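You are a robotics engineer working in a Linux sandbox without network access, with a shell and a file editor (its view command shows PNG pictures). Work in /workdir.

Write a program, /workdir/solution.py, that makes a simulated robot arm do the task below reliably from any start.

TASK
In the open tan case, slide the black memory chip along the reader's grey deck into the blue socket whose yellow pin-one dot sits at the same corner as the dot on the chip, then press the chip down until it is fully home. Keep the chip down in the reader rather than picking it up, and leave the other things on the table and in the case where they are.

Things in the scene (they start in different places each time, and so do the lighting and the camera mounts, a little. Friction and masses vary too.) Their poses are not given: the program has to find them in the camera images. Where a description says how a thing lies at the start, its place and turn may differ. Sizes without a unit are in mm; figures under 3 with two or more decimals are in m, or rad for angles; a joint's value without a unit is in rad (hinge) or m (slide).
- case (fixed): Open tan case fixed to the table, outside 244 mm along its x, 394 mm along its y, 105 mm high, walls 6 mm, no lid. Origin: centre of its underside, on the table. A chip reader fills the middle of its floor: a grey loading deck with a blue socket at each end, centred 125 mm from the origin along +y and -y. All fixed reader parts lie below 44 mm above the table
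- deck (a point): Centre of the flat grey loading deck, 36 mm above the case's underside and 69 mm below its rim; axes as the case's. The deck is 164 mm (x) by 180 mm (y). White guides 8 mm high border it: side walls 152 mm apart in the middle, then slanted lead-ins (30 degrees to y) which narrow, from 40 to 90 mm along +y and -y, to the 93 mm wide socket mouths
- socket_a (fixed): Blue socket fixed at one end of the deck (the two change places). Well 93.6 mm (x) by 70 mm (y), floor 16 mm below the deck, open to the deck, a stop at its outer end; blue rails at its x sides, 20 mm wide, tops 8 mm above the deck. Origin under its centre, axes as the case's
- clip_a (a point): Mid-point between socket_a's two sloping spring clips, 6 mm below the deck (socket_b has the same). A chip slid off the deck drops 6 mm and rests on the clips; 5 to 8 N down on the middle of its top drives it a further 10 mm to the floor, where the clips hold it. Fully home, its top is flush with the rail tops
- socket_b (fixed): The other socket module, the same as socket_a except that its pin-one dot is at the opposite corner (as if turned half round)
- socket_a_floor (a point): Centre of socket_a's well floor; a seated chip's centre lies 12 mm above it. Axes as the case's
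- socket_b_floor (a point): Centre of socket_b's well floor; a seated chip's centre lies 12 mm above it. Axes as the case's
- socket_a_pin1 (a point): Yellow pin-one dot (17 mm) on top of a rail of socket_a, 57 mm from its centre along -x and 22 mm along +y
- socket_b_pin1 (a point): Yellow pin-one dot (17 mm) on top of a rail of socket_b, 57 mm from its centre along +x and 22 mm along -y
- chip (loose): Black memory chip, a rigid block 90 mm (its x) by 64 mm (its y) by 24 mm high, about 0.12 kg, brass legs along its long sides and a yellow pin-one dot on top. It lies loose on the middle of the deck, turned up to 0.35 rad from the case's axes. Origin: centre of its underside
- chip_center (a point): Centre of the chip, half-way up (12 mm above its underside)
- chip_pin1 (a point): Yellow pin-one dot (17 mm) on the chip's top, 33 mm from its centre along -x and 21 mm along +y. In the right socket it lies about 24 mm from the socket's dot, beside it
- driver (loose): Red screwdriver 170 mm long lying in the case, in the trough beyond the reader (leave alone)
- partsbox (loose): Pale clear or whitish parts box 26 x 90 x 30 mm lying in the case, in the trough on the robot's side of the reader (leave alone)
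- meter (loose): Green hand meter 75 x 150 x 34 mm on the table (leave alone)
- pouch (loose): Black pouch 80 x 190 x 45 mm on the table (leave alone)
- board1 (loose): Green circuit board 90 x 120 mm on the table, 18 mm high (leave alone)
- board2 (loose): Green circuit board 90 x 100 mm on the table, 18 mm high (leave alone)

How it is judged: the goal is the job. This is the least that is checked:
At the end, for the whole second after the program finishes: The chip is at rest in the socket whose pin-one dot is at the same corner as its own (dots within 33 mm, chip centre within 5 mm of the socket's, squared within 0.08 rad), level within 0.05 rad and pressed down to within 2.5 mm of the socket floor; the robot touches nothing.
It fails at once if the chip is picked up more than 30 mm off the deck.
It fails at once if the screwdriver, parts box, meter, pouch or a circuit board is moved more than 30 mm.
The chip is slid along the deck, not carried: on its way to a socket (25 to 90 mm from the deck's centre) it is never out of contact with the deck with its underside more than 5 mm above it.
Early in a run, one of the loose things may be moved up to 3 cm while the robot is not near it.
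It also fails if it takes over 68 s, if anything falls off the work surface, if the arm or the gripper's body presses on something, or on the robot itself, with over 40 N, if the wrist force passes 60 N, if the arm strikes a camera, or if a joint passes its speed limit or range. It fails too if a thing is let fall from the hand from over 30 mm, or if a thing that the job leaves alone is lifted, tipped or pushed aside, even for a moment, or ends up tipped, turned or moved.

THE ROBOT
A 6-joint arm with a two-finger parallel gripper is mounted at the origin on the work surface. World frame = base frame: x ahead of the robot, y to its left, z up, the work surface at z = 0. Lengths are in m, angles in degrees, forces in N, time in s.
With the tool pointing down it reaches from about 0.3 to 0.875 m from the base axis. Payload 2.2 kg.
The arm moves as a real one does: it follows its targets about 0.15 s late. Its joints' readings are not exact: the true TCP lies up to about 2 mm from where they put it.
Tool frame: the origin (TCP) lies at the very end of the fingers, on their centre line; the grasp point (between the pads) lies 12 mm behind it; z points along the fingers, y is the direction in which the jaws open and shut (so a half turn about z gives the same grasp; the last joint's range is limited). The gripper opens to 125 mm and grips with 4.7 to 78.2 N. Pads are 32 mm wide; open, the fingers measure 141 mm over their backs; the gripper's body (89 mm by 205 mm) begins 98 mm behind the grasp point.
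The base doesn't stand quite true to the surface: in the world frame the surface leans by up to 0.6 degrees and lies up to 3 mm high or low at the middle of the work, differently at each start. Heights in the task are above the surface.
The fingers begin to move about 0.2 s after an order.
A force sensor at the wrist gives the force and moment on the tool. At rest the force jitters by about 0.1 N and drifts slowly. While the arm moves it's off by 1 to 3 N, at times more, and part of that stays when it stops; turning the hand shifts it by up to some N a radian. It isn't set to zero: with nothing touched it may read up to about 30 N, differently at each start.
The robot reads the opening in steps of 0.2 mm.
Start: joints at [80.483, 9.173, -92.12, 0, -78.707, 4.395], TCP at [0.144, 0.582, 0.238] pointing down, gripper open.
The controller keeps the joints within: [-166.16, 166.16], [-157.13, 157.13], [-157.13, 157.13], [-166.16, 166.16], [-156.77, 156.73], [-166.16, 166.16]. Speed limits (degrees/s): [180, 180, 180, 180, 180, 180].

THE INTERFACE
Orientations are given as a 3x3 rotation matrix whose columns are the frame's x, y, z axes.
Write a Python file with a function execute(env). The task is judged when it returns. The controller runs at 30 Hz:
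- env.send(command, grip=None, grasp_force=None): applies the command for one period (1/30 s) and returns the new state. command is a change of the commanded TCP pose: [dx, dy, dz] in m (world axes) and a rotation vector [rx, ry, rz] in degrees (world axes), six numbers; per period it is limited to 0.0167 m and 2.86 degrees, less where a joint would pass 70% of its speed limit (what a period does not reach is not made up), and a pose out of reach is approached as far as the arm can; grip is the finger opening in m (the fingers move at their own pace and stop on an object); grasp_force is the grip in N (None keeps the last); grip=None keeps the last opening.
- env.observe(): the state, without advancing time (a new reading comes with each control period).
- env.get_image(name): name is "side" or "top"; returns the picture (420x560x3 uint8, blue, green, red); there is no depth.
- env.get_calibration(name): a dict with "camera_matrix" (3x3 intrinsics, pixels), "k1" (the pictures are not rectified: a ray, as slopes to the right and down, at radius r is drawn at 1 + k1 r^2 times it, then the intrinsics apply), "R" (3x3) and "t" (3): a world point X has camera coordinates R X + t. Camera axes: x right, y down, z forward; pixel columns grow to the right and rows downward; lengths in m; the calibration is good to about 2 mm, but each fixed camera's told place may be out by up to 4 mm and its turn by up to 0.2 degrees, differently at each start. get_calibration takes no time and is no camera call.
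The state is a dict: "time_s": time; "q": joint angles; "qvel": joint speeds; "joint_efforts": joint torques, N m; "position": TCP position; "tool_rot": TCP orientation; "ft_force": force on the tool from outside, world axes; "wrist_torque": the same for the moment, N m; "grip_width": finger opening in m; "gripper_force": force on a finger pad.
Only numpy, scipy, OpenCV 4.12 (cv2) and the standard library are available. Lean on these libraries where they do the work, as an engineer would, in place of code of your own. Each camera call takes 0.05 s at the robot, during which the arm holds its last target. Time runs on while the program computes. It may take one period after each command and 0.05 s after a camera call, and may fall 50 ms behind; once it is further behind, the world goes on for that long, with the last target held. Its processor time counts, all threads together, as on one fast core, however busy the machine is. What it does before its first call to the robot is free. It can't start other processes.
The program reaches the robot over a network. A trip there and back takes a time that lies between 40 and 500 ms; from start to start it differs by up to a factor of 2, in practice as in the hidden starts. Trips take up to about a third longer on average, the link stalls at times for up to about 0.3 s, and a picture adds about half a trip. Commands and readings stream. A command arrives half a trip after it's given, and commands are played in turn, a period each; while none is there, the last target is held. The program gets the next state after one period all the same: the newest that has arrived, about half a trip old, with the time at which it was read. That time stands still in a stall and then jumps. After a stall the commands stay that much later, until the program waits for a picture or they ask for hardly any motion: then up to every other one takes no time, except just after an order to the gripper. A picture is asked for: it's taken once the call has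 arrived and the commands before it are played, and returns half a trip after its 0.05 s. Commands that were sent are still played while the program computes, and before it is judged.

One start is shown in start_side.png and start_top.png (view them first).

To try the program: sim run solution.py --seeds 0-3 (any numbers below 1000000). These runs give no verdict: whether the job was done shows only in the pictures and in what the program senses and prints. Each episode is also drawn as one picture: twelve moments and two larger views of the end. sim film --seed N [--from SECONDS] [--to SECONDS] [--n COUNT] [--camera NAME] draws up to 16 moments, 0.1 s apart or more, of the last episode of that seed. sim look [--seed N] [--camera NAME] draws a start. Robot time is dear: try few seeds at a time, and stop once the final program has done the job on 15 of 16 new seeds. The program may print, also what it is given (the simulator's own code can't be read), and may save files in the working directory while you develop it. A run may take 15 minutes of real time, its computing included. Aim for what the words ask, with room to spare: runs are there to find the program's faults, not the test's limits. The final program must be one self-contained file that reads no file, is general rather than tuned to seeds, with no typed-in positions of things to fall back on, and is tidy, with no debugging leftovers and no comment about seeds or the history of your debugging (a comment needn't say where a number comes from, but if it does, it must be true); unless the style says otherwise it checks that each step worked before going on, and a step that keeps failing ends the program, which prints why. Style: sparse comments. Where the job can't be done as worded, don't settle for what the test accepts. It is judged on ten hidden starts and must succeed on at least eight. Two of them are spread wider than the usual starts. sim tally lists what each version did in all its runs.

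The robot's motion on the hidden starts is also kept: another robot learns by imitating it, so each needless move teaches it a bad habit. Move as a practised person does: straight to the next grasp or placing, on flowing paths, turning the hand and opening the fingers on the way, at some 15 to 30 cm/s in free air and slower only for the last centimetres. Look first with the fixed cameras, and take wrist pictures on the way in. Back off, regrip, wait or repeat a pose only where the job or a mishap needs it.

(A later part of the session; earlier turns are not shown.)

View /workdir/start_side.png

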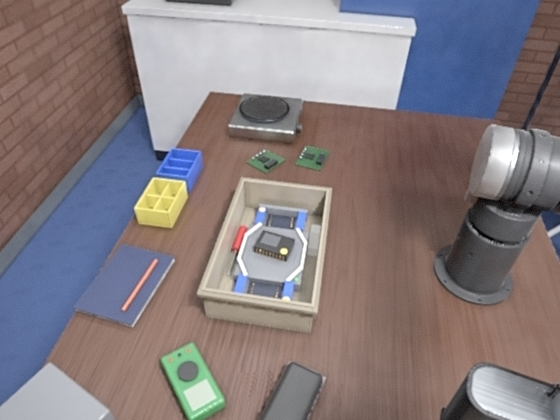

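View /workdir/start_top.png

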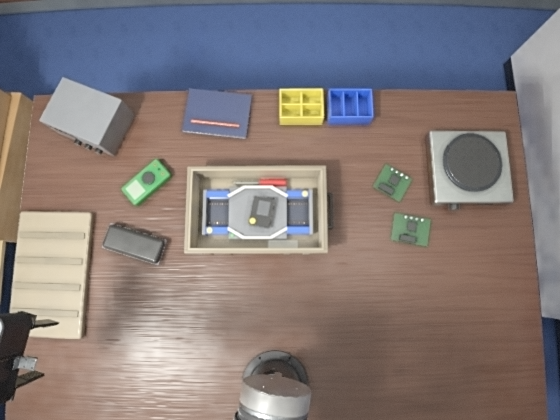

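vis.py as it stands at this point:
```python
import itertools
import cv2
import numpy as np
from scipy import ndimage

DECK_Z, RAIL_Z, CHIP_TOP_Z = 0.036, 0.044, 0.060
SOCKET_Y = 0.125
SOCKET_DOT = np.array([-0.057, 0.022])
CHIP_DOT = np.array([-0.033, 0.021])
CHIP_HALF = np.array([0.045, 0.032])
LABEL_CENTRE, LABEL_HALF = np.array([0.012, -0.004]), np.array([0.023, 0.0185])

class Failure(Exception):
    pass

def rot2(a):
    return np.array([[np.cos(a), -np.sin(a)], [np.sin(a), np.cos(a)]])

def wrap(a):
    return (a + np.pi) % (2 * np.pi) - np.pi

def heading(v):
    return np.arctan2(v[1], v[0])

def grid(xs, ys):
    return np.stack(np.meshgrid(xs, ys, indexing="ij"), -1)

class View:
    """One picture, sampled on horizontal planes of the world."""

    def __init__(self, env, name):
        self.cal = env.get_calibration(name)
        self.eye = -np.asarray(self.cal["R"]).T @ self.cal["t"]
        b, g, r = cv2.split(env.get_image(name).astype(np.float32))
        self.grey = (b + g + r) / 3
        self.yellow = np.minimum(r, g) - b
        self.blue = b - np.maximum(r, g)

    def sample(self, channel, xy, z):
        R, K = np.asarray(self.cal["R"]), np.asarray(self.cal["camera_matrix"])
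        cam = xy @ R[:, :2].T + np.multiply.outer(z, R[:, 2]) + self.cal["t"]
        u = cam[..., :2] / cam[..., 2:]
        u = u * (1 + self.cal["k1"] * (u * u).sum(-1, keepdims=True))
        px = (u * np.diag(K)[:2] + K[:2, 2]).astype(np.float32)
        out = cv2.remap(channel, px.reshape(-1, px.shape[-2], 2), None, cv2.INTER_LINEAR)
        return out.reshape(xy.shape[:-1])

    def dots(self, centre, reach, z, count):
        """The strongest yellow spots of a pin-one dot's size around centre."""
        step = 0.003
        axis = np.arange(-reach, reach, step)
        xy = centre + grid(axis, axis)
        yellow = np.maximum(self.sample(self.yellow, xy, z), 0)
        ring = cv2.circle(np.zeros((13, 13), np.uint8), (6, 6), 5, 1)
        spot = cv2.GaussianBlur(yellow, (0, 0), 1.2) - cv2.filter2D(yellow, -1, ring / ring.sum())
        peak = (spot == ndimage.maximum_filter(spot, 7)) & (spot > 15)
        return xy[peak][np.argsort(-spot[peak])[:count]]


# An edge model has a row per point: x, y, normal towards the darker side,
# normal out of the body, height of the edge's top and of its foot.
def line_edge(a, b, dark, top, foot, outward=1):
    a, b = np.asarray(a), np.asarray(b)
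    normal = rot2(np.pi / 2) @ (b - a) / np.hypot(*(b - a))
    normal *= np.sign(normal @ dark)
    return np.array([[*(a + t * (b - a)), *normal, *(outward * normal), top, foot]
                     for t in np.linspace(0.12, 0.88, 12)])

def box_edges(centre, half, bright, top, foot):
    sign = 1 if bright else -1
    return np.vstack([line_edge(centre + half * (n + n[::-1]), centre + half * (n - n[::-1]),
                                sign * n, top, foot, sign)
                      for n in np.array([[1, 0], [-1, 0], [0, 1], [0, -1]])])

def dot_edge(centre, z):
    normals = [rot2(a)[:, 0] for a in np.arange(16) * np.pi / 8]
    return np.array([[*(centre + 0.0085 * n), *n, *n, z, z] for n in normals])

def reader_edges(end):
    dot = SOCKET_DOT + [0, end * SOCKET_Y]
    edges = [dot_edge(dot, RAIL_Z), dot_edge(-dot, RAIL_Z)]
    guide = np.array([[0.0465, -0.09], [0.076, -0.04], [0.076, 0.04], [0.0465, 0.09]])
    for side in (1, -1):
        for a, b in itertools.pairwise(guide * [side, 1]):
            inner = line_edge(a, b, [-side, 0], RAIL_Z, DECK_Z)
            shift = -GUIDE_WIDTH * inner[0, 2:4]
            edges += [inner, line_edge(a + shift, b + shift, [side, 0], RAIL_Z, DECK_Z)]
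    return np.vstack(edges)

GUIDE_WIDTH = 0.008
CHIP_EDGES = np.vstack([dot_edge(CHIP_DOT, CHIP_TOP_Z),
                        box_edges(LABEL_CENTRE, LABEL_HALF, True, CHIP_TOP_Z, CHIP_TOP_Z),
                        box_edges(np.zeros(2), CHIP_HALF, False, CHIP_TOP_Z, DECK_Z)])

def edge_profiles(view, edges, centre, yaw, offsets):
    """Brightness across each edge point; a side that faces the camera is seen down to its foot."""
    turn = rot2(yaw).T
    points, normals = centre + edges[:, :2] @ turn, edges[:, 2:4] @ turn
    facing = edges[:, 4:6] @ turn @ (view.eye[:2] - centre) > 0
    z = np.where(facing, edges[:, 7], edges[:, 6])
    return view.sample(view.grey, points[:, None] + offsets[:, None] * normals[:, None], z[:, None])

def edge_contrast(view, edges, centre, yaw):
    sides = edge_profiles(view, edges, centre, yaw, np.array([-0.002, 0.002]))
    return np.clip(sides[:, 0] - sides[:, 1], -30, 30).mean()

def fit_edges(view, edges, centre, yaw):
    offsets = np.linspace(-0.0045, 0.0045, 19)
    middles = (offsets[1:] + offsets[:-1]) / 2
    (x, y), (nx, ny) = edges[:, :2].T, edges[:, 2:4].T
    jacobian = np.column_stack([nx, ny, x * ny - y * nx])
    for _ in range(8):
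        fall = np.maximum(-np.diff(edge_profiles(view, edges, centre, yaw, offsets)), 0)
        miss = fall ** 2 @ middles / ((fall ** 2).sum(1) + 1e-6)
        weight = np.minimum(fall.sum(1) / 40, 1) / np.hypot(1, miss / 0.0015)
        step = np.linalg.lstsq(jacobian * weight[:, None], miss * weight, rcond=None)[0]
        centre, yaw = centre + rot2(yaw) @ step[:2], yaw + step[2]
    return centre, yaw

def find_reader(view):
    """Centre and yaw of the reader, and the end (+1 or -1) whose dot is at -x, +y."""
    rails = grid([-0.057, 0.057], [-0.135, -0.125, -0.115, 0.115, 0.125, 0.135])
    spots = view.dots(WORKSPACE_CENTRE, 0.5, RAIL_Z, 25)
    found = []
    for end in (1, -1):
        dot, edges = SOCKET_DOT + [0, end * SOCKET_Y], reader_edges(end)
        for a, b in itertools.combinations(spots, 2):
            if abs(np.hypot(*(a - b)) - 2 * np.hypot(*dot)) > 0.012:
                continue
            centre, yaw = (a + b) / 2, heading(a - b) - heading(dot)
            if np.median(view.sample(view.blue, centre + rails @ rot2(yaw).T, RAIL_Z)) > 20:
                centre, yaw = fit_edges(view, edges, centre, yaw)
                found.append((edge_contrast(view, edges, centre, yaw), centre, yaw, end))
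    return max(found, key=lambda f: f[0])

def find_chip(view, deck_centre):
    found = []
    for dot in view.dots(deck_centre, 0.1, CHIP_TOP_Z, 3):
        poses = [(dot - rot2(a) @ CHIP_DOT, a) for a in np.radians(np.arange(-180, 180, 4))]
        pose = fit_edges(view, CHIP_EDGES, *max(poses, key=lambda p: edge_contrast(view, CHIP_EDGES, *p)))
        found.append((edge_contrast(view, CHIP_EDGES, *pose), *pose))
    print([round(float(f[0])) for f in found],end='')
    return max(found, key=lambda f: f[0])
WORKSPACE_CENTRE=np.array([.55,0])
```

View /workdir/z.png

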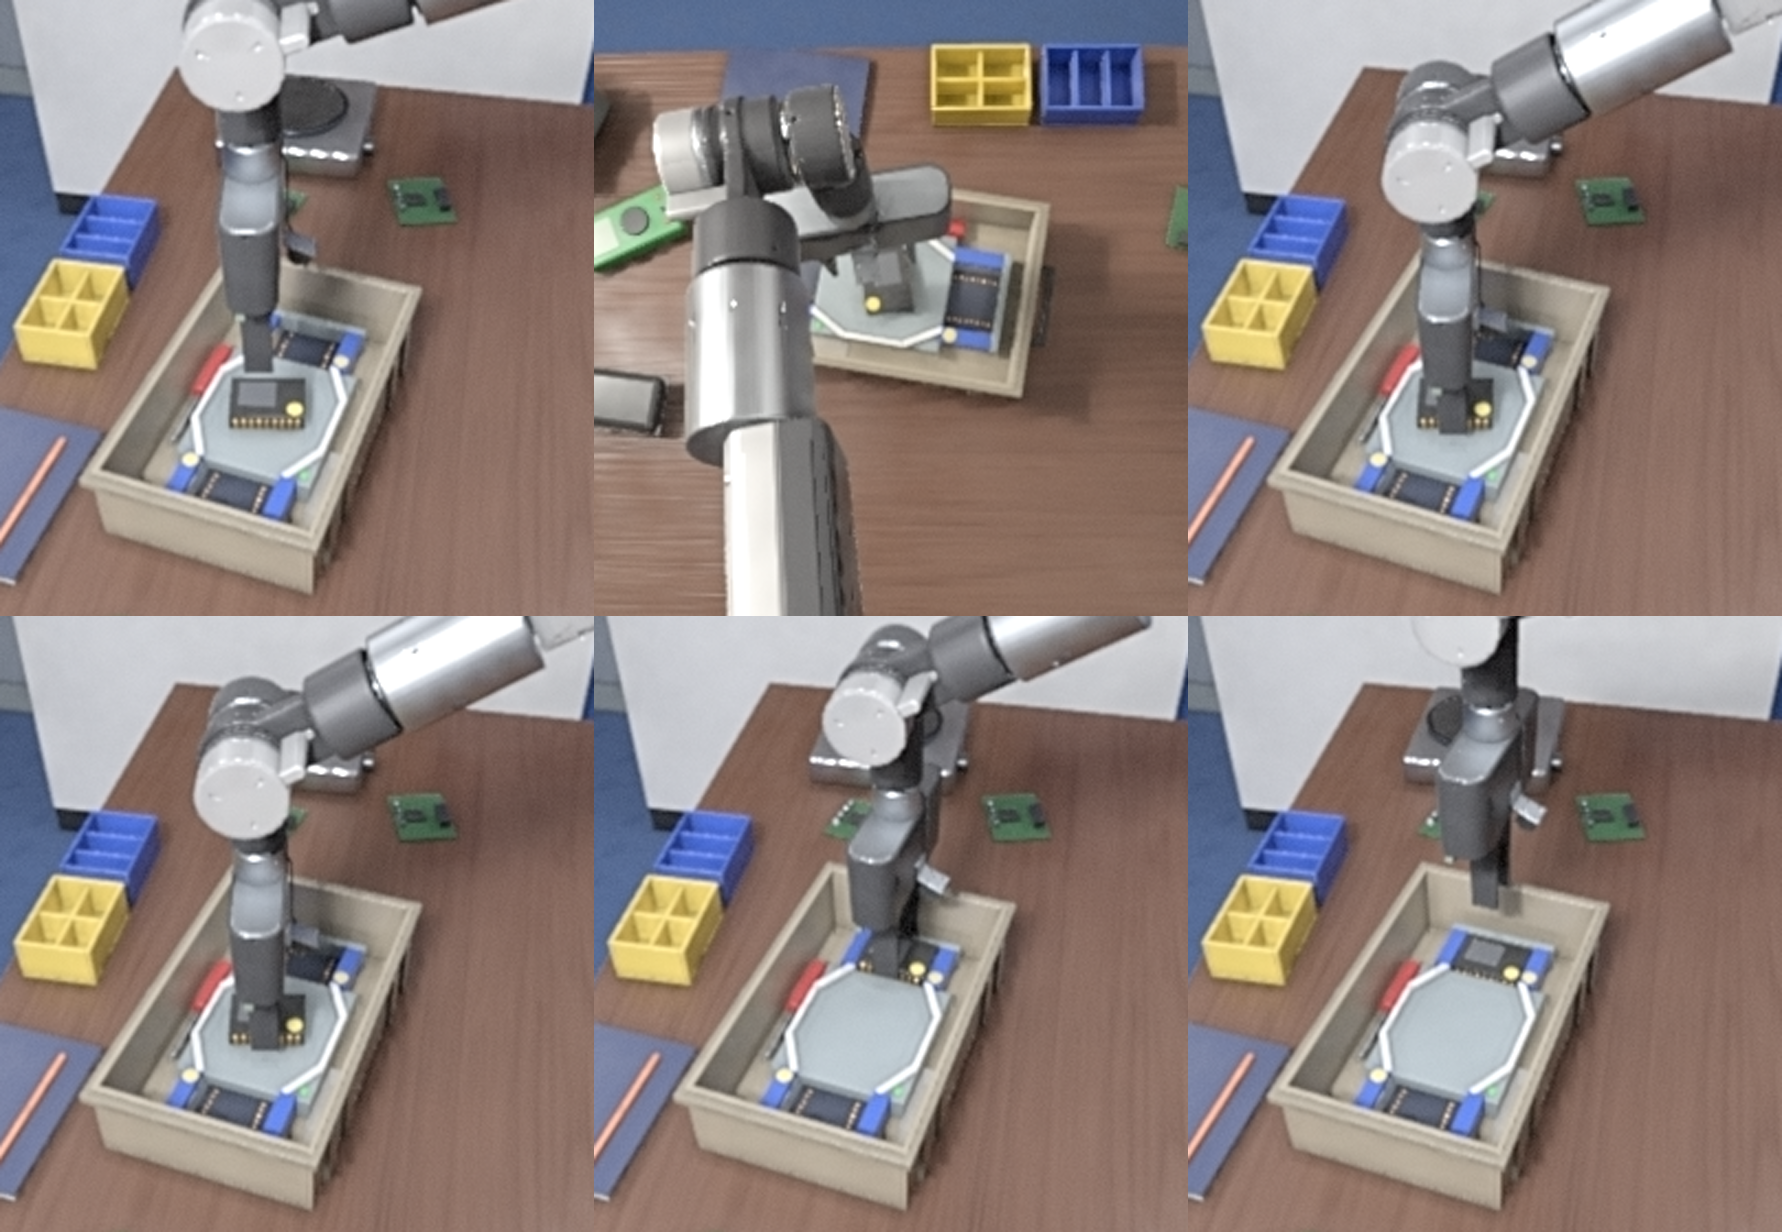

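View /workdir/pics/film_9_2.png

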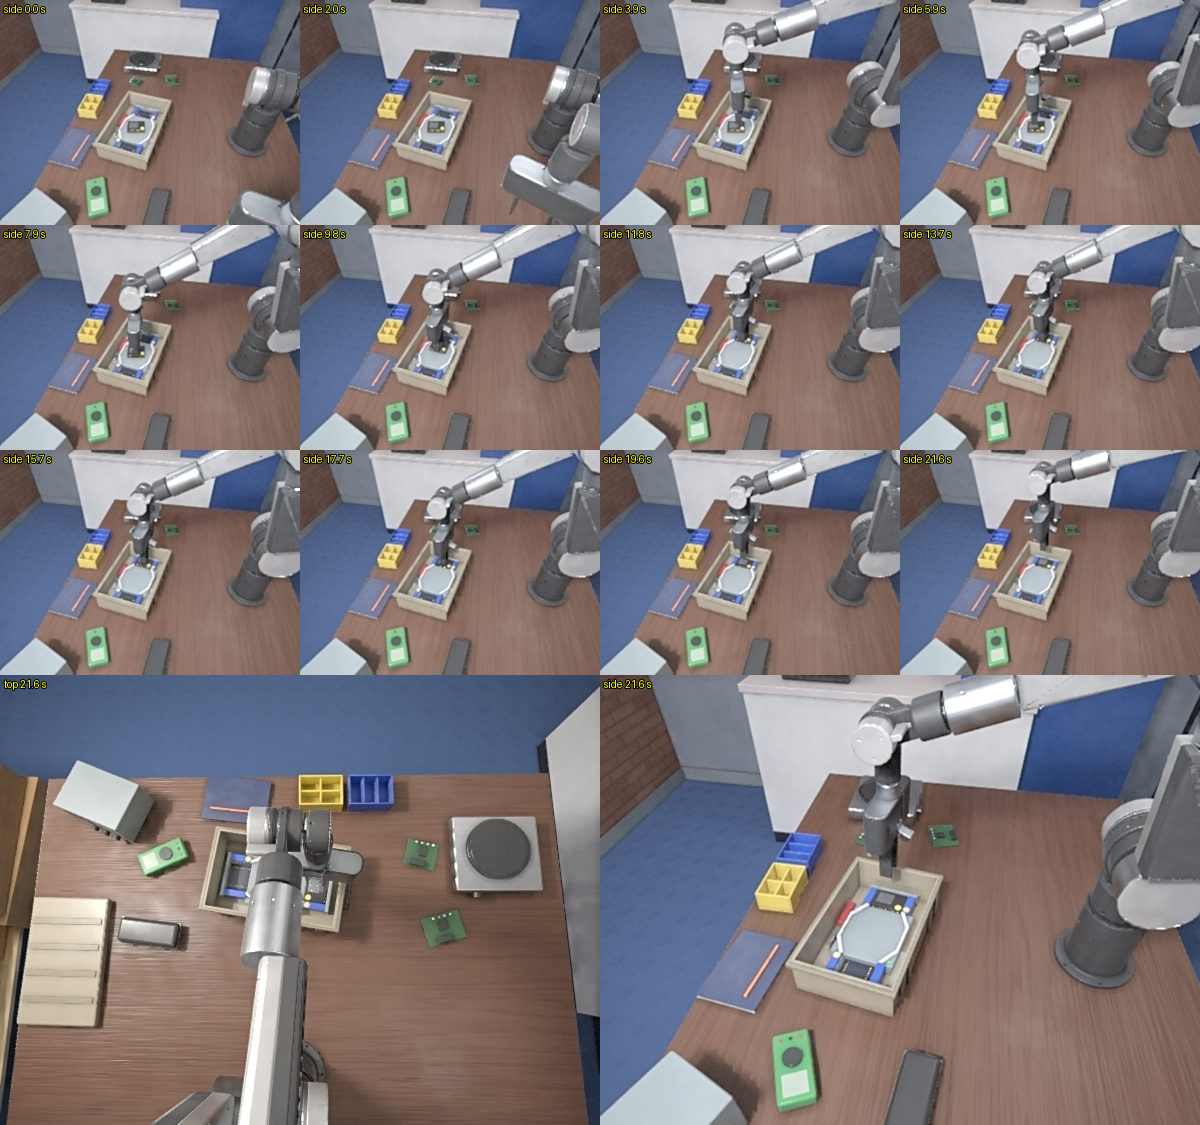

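```bash
cd /workdir; cat > solution.py <<'E'
"""Slide the memory chip along the deck into its matching socket and press it home."""
import itertools

import cv2
import numpy as np
from scipy import ndimage

DT = 1 / 30
START_TCP = np.array([0.144, 0.582, 0.238])
WORKSPACE_CENTRE = np.array([0.55, 0.0])

DECK_Z, RAIL_Z, CHIP_TOP_Z = 0.036, 0.044, 0.060
SOCKET_Y, STOP_Y = 0.125, 0.160
SOCKET_DOT = np.array([-0.057, 0.022])
GUIDE = np.array([[0.0465, -0.09], [0.076, -0.04], [0.076, 0.04], [0.0465, 0.09]])
GUIDE_WIDTH = 0.008
CHIP_DOT = np.array([-0.033, 0.021])
CHIP_HALF = np.array([0.045, 0.032])
LABEL_CENTRE, LABEL_HALF = np.array([0.012, -0.004]), np.array([0.023, 0.0185])
MIN_CONTRAST = 14

HOVER_Z = 0.17  # high enough for the side camera to see the chip under the fingers
PINCH_Z = 0.0525  # between the top of the reader and the top of the chip
CLEAR_Z = 0.062
PRELOAD = 0.0008
OPEN, RELEASED, PRESSING = 0.088, 0.074, 0.038
PINCH_FORCE, DECK_FORCE, STOP_FORCE, HOME_FORCE = 6.0, 3.5, 9.0, 13.0
ATTEMPTS = 3
UP = np.array([0.0, 0.0, 1.0, 0.0])


class Failure(Exception):
    pass


def rot2(a):
    return np.array([[np.cos(a), -np.sin(a)], [np.sin(a), np.cos(a)]])


def wrap(a):
    return (a + np.pi) % (2 * np.pi) - np.pi


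def heading(v):
    return np.arctan2(v[1], v[0])


def grid(xs, ys):
    return np.stack(np.meshgrid(xs, ys, indexing="ij"), -1)


class View:
    """One picture, sampled at points of the world."""

    def __init__(self, env, name):
        cal = env.get_calibration(name)
        self.K, self.R, self.t = (np.asarray(cal[k]) for k in ("camera_matrix", "R", "t"))
        self.k1 = cal["k1"]
        self.eye = -self.R.T @ self.t
        b, g, r = cv2.split(env.get_image(name).astype(np.float32))
        self.grey = (b + g + r) / 3
        self.yellow = np.minimum(r, g) - b
        self.blue = b - np.maximum(r, g)

    def sample(self, channel, xy, z):
        cam = xy @ self.R[:, :2].T + np.multiply.outer(z, self.R[:, 2]) + self.t
        ray = cam[..., :2] / cam[..., 2:]
        ray = ray * (1 + self.k1 * (ray * ray).sum(-1, keepdims=True))
        pixels = (ray * np.diag(self.K)[:2] + self.K[:2, 2]).astype(np.float32)
        return cv2.remap(channel, pixels, None, cv2.INTER_LINEAR)

    def dots(self, centre, reach, z, count):
        """The strongest yellow spots of a pin-one dot's size around centre."""
        axis = np.arange(-reach, reach, 0.003)
        xy = centre + grid(axis, axis)
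        yellow = np.maximum(self.sample(self.yellow, xy, z), 0)
        ring = cv2.circle(np.zeros((13, 13), np.uint8), (6, 6), 5, 1)
        spot = cv2.GaussianBlur(yellow, (0, 0), 1.2) - cv2.filter2D(yellow, -1, ring / ring.sum())
        peak = (spot == ndimage.maximum_filter(spot, 7)) & (spot > 8)
        return xy[peak][np.argsort(-spot[peak])[:count]]


# An edge model has a row per point: x, y, normal towards the darker side,
# normal out of the body, height of the edge's top and of its foot.
def line_edge(a, b, dark, top, foot, outward=1):
    normal = rot2(np.pi / 2) @ (b - a) / np.hypot(*(b - a))
    normal *= np.sign(normal @ dark)
    return np.array([[*(a + t * (b - a)), *normal, *(outward * normal), top, foot]
                     for t in np.linspace(0.12, 0.88, 12)])


def box_edges(centre, half, bright, top, foot):
    sign = 1 if bright else -1
    return np.vstack([line_edge(centre + half * (n + n[::-1]), centre + half * (n - n[::-1]),
                                sign * n, top, foot, sign)
                      for n in np.array([[1, 0], [-1, 0], [0, 1], [0, -1]])])


def dot_edge(centre, z):
    normals = [rot2(a)[:, 0] for a in np.arange(16) * np.pi / 8]
    return np.array([[*(centre + 0.0085 * n), *n, *n, z, z] for n in normals])


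def guide_edges():
    foot = (DECK_Z + RAIL_Z) / 2  # the shaded sides look only half as white as the tops
    edges = []
    for side in (1, -1):
        for a, b in itertools.pairwise(GUIDE * [side, 1]):
            inner = line_edge(a, b, [-side, 0], RAIL_Z, foot)
            shift = -GUIDE_WIDTH * inner[0, 2:4]
            edges += [inner, line_edge(a + shift, b + shift, [side, 0], RAIL_Z, foot)]
    return np.vstack(edges)


GUIDE_EDGES = guide_edges()
CHIP_EDGES = np.vstack([dot_edge(CHIP_DOT, CHIP_TOP_Z),
                        box_edges(LABEL_CENTRE, LABEL_HALF, True, CHIP_TOP_Z, CHIP_TOP_Z),
                        box_edges(np.zeros(2), CHIP_HALF, False, CHIP_TOP_Z, DECK_Z)])


def edge_profiles(view, edges, pose, offsets):
    """Brightness across each edge point; a side facing the camera is seen down to its foot."""
    turn = rot2(pose[2]).T
    points, normals = pose[:2] + edges[:, :2] @ turn, edges[:, 2:4] @ turn
    facing = edges[:, 4:6] @ turn @ (view.eye[:2] - pose[:2]) > 0
    z = np.where(facing, edges[:, 7], edges[:, 6])
    return view.sample(view.grey, points[:, None] + offsets[:, None] * normals[:, None], z[:, None])


def edge_contrast(view, edges, pose):
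    sides = edge_profiles(view, edges, pose, np.array([-0.002, 0.002]))
    return np.clip(sides[:, 0] - sides[:, 1], -30, 30).mean()


def fit_edges(view, edges, pose):
    """Refine a pose (x, y, yaw) until the model's edges lie on the picture's."""
    offsets = np.linspace(-0.0045, 0.0045, 19)
    middles = (offsets[1:] + offsets[:-1]) / 2
    x, y, nx, ny = edges[:, :4].T
    jacobian = np.column_stack([nx, ny, x * ny - y * nx])
    for _ in range(10):
        fall = np.maximum(-np.diff(edge_profiles(view, edges, pose, offsets)), 0)
        miss = fall ** 2 @ middles / ((fall ** 2).sum(1) + 1e-6)
        weight = np.minimum(fall.sum(1) / 40, 1) / np.hypot(1, miss / 0.0015)
        step = np.linalg.lstsq(jacobian * weight[:, None], miss * weight, rcond=None)[0]
        pose = pose + [*(rot2(pose[2]) @ step[:2]), step[2]]
    return pose


def find_reader(view):
    """The reader's pose, and its end (+1 or -1 along y) whose socket has the dot at -x, +y.

    The reader looks the same turned half round, so this holds for either of its two yaws.
    """
    rails = grid([-0.057, 0.057], [-0.135, -0.125, -0.115, 0.115, 0.125, 0.135])
    spots = view.dots(WORKSPACE_CENTRE, 0.5, RAIL_Z, 40)
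    best, best_contrast = None, MIN_CONTRAST
    for end in (1, -1):
        dot = SOCKET_DOT + [0, end * SOCKET_Y]
        edges = np.vstack([GUIDE_EDGES, dot_edge(dot, RAIL_Z), dot_edge(-dot, RAIL_Z)])
        for a, b in itertools.combinations(spots, 2):
            if abs(np.hypot(*(a - b)) - 2 * np.hypot(*dot)) > 0.012:
                continue
            pose = np.append((a + b) / 2, heading(a - b) - heading(dot))
            if np.median(view.sample(view.blue, pose[:2] + rails @ rot2(pose[2]).T, RAIL_Z)) < 20:
                continue
            pose = fit_edges(view, edges, pose)
            contrast = edge_contrast(view, edges, pose)
            if contrast > best_contrast:
                best, best_contrast = (pose, end), contrast
    return best


def find_chip(view, reader):
    def contrast(pose):
        return edge_contrast(view, CHIP_EDGES, pose)

    fits = []
    for dot in view.dots(reader[:2], 0.11, CHIP_TOP_Z, 4):
        guesses = [np.append(dot - rot2(a) @ CHIP_DOT, a) for a in np.radians(np.arange(0, 360, 5))]
        fits.append(fit_edges(view, CHIP_EDGES, max(guesses, key=contrast)))
    best = max(fits, key=contrast, default=None)
    return best if best is not None and contrast(best) > MIN_CONTRAST else None


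class Scene:
    """The reader and the chip, as (x, y, yaw) in the world."""

    def __init__(self, env):
        self.env = env
        for _ in range(ATTEMPTS):
            if self.survey():
                return
        raise Failure("the reader and the chip were not found in the pictures")

    def survey(self):
        top, side = View(self.env, "top"), View(self.env, "side")
        found = find_reader(top)
        if found is None:
            return False
        reader, self.end = found
        from_top, from_side = find_chip(top, reader), find_chip(side, reader)
        if from_side is None:
            return False
        reader[2] += np.pi * np.round((from_side[2] - reader[2]) / np.pi)
        shift = fit_edges(side, GUIDE_EDGES, reader) - reader
        if from_top is not None and np.hypot(*(from_side - shift - from_top)[:2]) < 0.004:
            side_bias = from_side - from_top
            side_bias[2] = wrap(side_bias[2])
            shift = (shift + side_bias) / 2
            self.chip = from_side - side_bias / 2
        else:
            self.chip = from_side - shift / 2
        self.reader = reader + shift / 2
        self.seen_from_side = from_side
        return True

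    def update_chip(self):
        """Look again from the side, in case the chip has been moved."""
        for _ in range(ATTEMPTS):
            seen = find_chip(View(self.env, "side"), self.reader)
            if seen is not None:
                break
        else:
            raise Failure("the chip is no longer visible")
        change = seen - self.seen_from_side
        change[2] = wrap(change[2])
        if np.hypot(*change[:2]) > 0.0015 or abs(change[2]) > 0.04:
            self.chip, self.seen_from_side = self.chip + change, seen

    def to_reader(self, xy):
        return rot2(-self.reader[2]) @ (xy - self.reader[:2])

    def to_world(self, x, y):
        return self.reader[:2] + rot2(self.reader[2]) @ [x, y]


class Arm:
    """Keeps the commanded pose (x, y, z, yaw) of a hand that points down."""

    def __init__(self, env):
        self.env = env
        self.state = env.observe()
        # At first the arm sags below its target, so the reading is not the commanded pose.
        self.target = np.append(START_TCP, heading(self.state["tool_rot"][:, 0]))
        self.offset = np.zeros(3)
        self.opening = None
        self.tare()

    def tare(self):
        self.zero = np.array(self.state["ft_force"])

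    @property
    def force(self):
        return self.state["ft_force"] - self.zero

    @property
    def position(self):
        return self.state["position"] + self.offset

    def aligned(self, yaw):
        """The hand's yaw nearest the present one with the jaws along this frame's y."""
        return yaw + np.pi * np.round((self.target[3] - yaw) / np.pi)

    def step(self, target):
        change = target - self.target
        self.state = self.env.send([*change[:3], 0, 0, np.degrees(change[3])], self.opening, PINCH_FORCE)
        self.target = target

    def hold(self, seconds, until=lambda: False):
        for _ in range(round(seconds / DT)):
            if until():
                return True
            self.step(self.target)
        return until()

    def follow(self, path, speed, accel, end_speed=0.0, until=lambda: False):
        for pose in timed(path, speed, accel, end_speed):
            if until():
                return True
            self.step(pose)
        return False

    def move(self, *points, speed=0.28, accel=0.5, **options):
        """Follow the Bezier curve from the present target with these control points."""
        u = np.linspace(0, 1, 100)[:, None]
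        curve = [self.target, *points]
        while len(curve) > 1:
            curve = [a + u * (b - a) for a, b in itertools.pairwise(curve)]
        return self.follow(curve[0], speed, accel, **options)

    def feel(self, direction, distance, force, max_lead, free=0.0, watch=lambda: None):
        """Advance until resisted with force; False if distance is used up first.

        Beyond the free distance the target stays within about max_lead of the last
        reading, which bounds the contact force however late the readings come.
        """
        start = self.target
        while (gone := (self.target - start) @ direction) < distance:
            watch()
            if -self.force @ direction[:3] > force:
                return True
            lead = (self.target[:3] - self.position) @ direction[:3]
            speed = np.clip(0.04 * (1 - lead / max_lead), 0.0015, 0.025)
            if gone < free:
                speed = 0.018
            self.step(self.target + direction * speed * DT)
        return False


def timed(path, speed, accel, end_speed):
    """A pose per control period along path, with a trapezoidal speed profile."""
    steps = np.diff(path, axis=0)
    lengths = np.maximum(np.linalg.norm(steps[:, :3], axis=1), np.abs(steps[:, 3]) * speed / 0.9)
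    along = np.append(0, np.cumsum(lengths + 1e-9))
    s = np.linspace(0, along[-1], 1000)
    v = np.minimum(speed, np.sqrt(np.minimum(2 * accel * s, end_speed ** 2 + 2 * accel * s[::-1])))
    t = np.append(0, np.cumsum(2 * np.diff(s) / (v[1:] + v[:-1])))
    ticks = np.interp(np.linspace(0, t[-1], int(t[-1] / DT) + 2)[1:], t, s)
    return np.column_stack([np.interp(ticks, along, column) for column in path.T])


def over_chip(arm, scene, z):
    return np.array([*scene.chip[:2], z, arm.aligned(scene.chip[2])])


def pinch(arm, scene):
    """Close the fingers lightly on the chip's long sides, where it lies."""
    for _ in range(ATTEMPTS):
        arm.opening = OPEN
        hover = over_chip(arm, scene, HOVER_Z)
        if arm.target[2] > HOVER_Z:
            arm.move(over_chip(arm, scene, arm.target[2]), hover)
        else:
            arm.hold(0.2)
            arm.move(arm.target + 0.06 * UP, hover)
        scene.update_chip()
        arm.tare()
        above = over_chip(arm, scene, 0.12)
        if arm.move(above, above, over_chip(arm, scene, PINCH_Z), speed=0.2, accel=0.3,
                    until=lambda: arm.force[2] > 12):
            continue
        arm.opening = 0.05
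        closed = arm.hold(1.5, until=lambda: arm.state["gripper_force"] > PINCH_FORCE / 2
                          and abs(arm.state["grip_width"] - 2 * CHIP_HALF[1]) < 0.0015)
        if closed and arm.force[2] < 12:
            arm.offset = arm.target[:3] - arm.state["position"]
            arm.tare()
            return
    raise Failure("the fingers did not close on the chip")


def slide(arm, scene):
    """Square and centre the chip while sliding it, held against the deck, up to the socket's stop."""
    forward = np.array([*(rot2(scene.reader[2]) @ [0, scene.end]), 0, 0])
    stop = STOP_Y - CHIP_HALF[1]
    creep_from = stop - 0.014
    z = arm.target[2] - PRELOAD
    for _ in range(ATTEMPTS):
        x0, y0 = scene.to_reader(arm.target[:2]) * [1, scene.end]
        ys = np.linspace(y0, max(creep_from, y0 + 0.001), 200)
        askew = np.clip(1 - (ys - y0) / max(0.05 - y0, 0.015), 0, 1) ** 2
        yaw = arm.aligned(scene.reader[2])
        path = np.array([[*scene.to_world(a * x0, scene.end * y), z, yaw + a * (arm.target[3] - yaw)]
                         for a, y in zip(askew, ys)])
        trim = 0.0
        for pose in timed(path, 0.12, 0.25, 0.018):
            if -arm.force @ forward[:3] > 2 * STOP_FORCE:
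                break
            trim = np.clip(trim + 0.00012 * DT * (arm.force[2] - DECK_FORCE), -0.0015, 0.0015)
            arm.step(pose + trim * UP)
        else:
            if not arm.feel(forward, 0.028, STOP_FORCE, 0.006, free=0.009):
                raise Failure("the chip did not meet the socket's stop")
        reached = scene.end * scene.to_reader(arm.position[:2])[1]
        unloaded = arm.target - forward * ((arm.target[:3] - arm.position) @ forward[:3])
        if reached > stop - 0.009:
            arm.move(unloaded - (stop - SOCKET_Y) * forward)
            return
        # Caught short of the stop: draw back, and shift the way the obstacle pushes.
        sideways = np.clip(0.0003 * (rot2(-scene.reader[2]) @ arm.force[:2])[0], -0.002, 0.002)
        scene.reader[:2] = scene.to_world(sideways, 0)
        arm.move(unloaded - 0.02 * forward, speed=0.1)
        arm.hold(1.0, until=lambda: -arm.force @ forward[:3] < STOP_FORCE / 2)
    raise Failure("the chip keeps catching on its way into the socket")


def release(arm):
    """Let the chip down onto the clips, and bring the fingertips together above it."""
    arm.opening = RELEASED
    if not arm.hold(1.5, until=lambda: arm.state["grip_width"] > 2 * CHIP_HALF[1] + 0.002):
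        raise Failure("the fingers did not open")
    arm.move(arm.target + (CLEAR_Z - arm.target[2]) * UP)
    arm.opening = PRESSING
    if not arm.hold(1.5, until=lambda: arm.state["grip_width"] < 2 * CHIP_HALF[1] - 0.004):
        raise Failure("the fingers did not close above the chip")


def press(arm):
    """Press until the chip, having given way on the clips, stands on the floor."""
    arm.tare()
    touching = []

    def note_touch():
        if arm.force[2] > 2:
            touching.append(arm.position[2])
        else:
            touching.clear()

    for force in (HOME_FORCE, HOME_FORCE + 7, HOME_FORCE + 14):
        if not arm.feel(-UP, arm.target[2] - RAIL_Z + 0.014, force, 0.005, watch=note_touch):
            raise Failure("the fingers met no chip in the socket")
        height = arm.position[2] - RAIL_Z
        if height < 0.003 or (height < 0.008 and touching[0] - arm.position[2] > 0.007):
            return
    raise Failure("the chip does not go down to the socket's floor")


def execute(env):
    arm = Arm(env)
    try:
        scene = Scene(env)
        pinch(arm, scene)
        slide(arm, scene)
        release(arm)
        press(arm)
        print("The chip is home.")
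    except Failure as failure:
        print(f"Stopped: {failure}.")
        arm.opening = OPEN
        arm.hold(0.4)
    if arm.target[2] < 0.13:
        arm.move(arm.target + (0.13 - arm.target[2]) * UP, speed=0.2)
E
cat > shim.py <<'E'

import pickle as _p, sys as _s
_execute=execute
class _Env:
    def __init__(s,e): s.e=e;s.L=[];s.pics=[]
    def observe(s): return s.e.observe()
    def get_calibration(s,n): return s.e.get_calibration(n)
    def get_image(s,n):
        im=s.e.get_image(n);s.pics.append((n,im,s.e.get_calibration(n)));return im
    def send(s,c,g=None,f=None):
        st=s.e.send(c,g,f);fr=_s._getframe(1);arm=fr.f_locals['self'];tg=fr.f_locals['target'];names=[]
        while fr.f_code.co_name!='execute':
            names.append(fr.f_code.co_name);fr=fr.f_back
        s.scene=fr.f_locals.get('scene')
        s.L.append((names[-1]+'.'+(names[-2] if len(names)>1 else ''),tg.copy(),st,arm.force.copy()));return st
def execute(env):
    e=_Env(env);_execute(e);sc=e.scene
    n='/workdir/logs/%03d_%d.pkl'%(sc.reader[0]*1e3,sc.reader[1]*1e3);print(n)
    _p.dump((e.L,e.pics,sc.reader,sc.chip,sc.end),open(n,'wb'))
E
cat > an.py <<'E'
from solution import *
import pickle,sys
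np.set_printoptions(precision=1,suppress=True,sign=' ',linewidth=200,floatmode='fixed')
def load(f):
    L,pics,r,chip,end=pickle.load(open(f,'rb'))
    R=np.eye(3);R[:2,:2]=np.diag([1,end])@rot2(-r[2]);return L,pics,r,chip,end,R,np.r_[r[:2],0]
if __name__=='__main__':
  L,pics,r,chip,end,R,C=load(sys.argv[1]);n=int(sys.argv[2])
  for i,(t,q,s,f) in enumerate(L):
    if i%n==0 and s['position'][2]<.1: print(t.ljust(13),'%.2f'%s['time_s'],R@(q[:3]-C)*1e3,R@(s['position']-C)*1e3,R@f,'%.1f %.1f'%(s['grip_width']*1e3,s['gripper_force']))
E
mkdir -p logs; cat solution.py shim.py > dev.py; sim run dev.py --seeds 4-5
```

```text
seed 4: ran (15.07 s, 0.07 s of it while the program computed)
  peaks (forces smoothed over 0.04 s; joint_speed as a share of its limit): {'wrist_N': 39.54, 'joint_speed': 0.2}
  printed:
    Stopped: the chip does not go down to the socket's floor.
    /workdir/logs/552_-77.pkl
seed 5: ran (14.17 s, 0.07 s of it while the program computed)
  peaks (forces smoothed over 0.04 s; joint_speed as a share of its limit): {'wrist_N': 32.03, 'joint_speed': 0.21}
  printed:
    The chip is home.
    /workdir/logs/515_-67.pkl
seed 4 drawn, picture: /workdir/pics/film_11_4.png
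seed 5 drawn, picture: /workdir/pics/film_11_5.png
2 run
```

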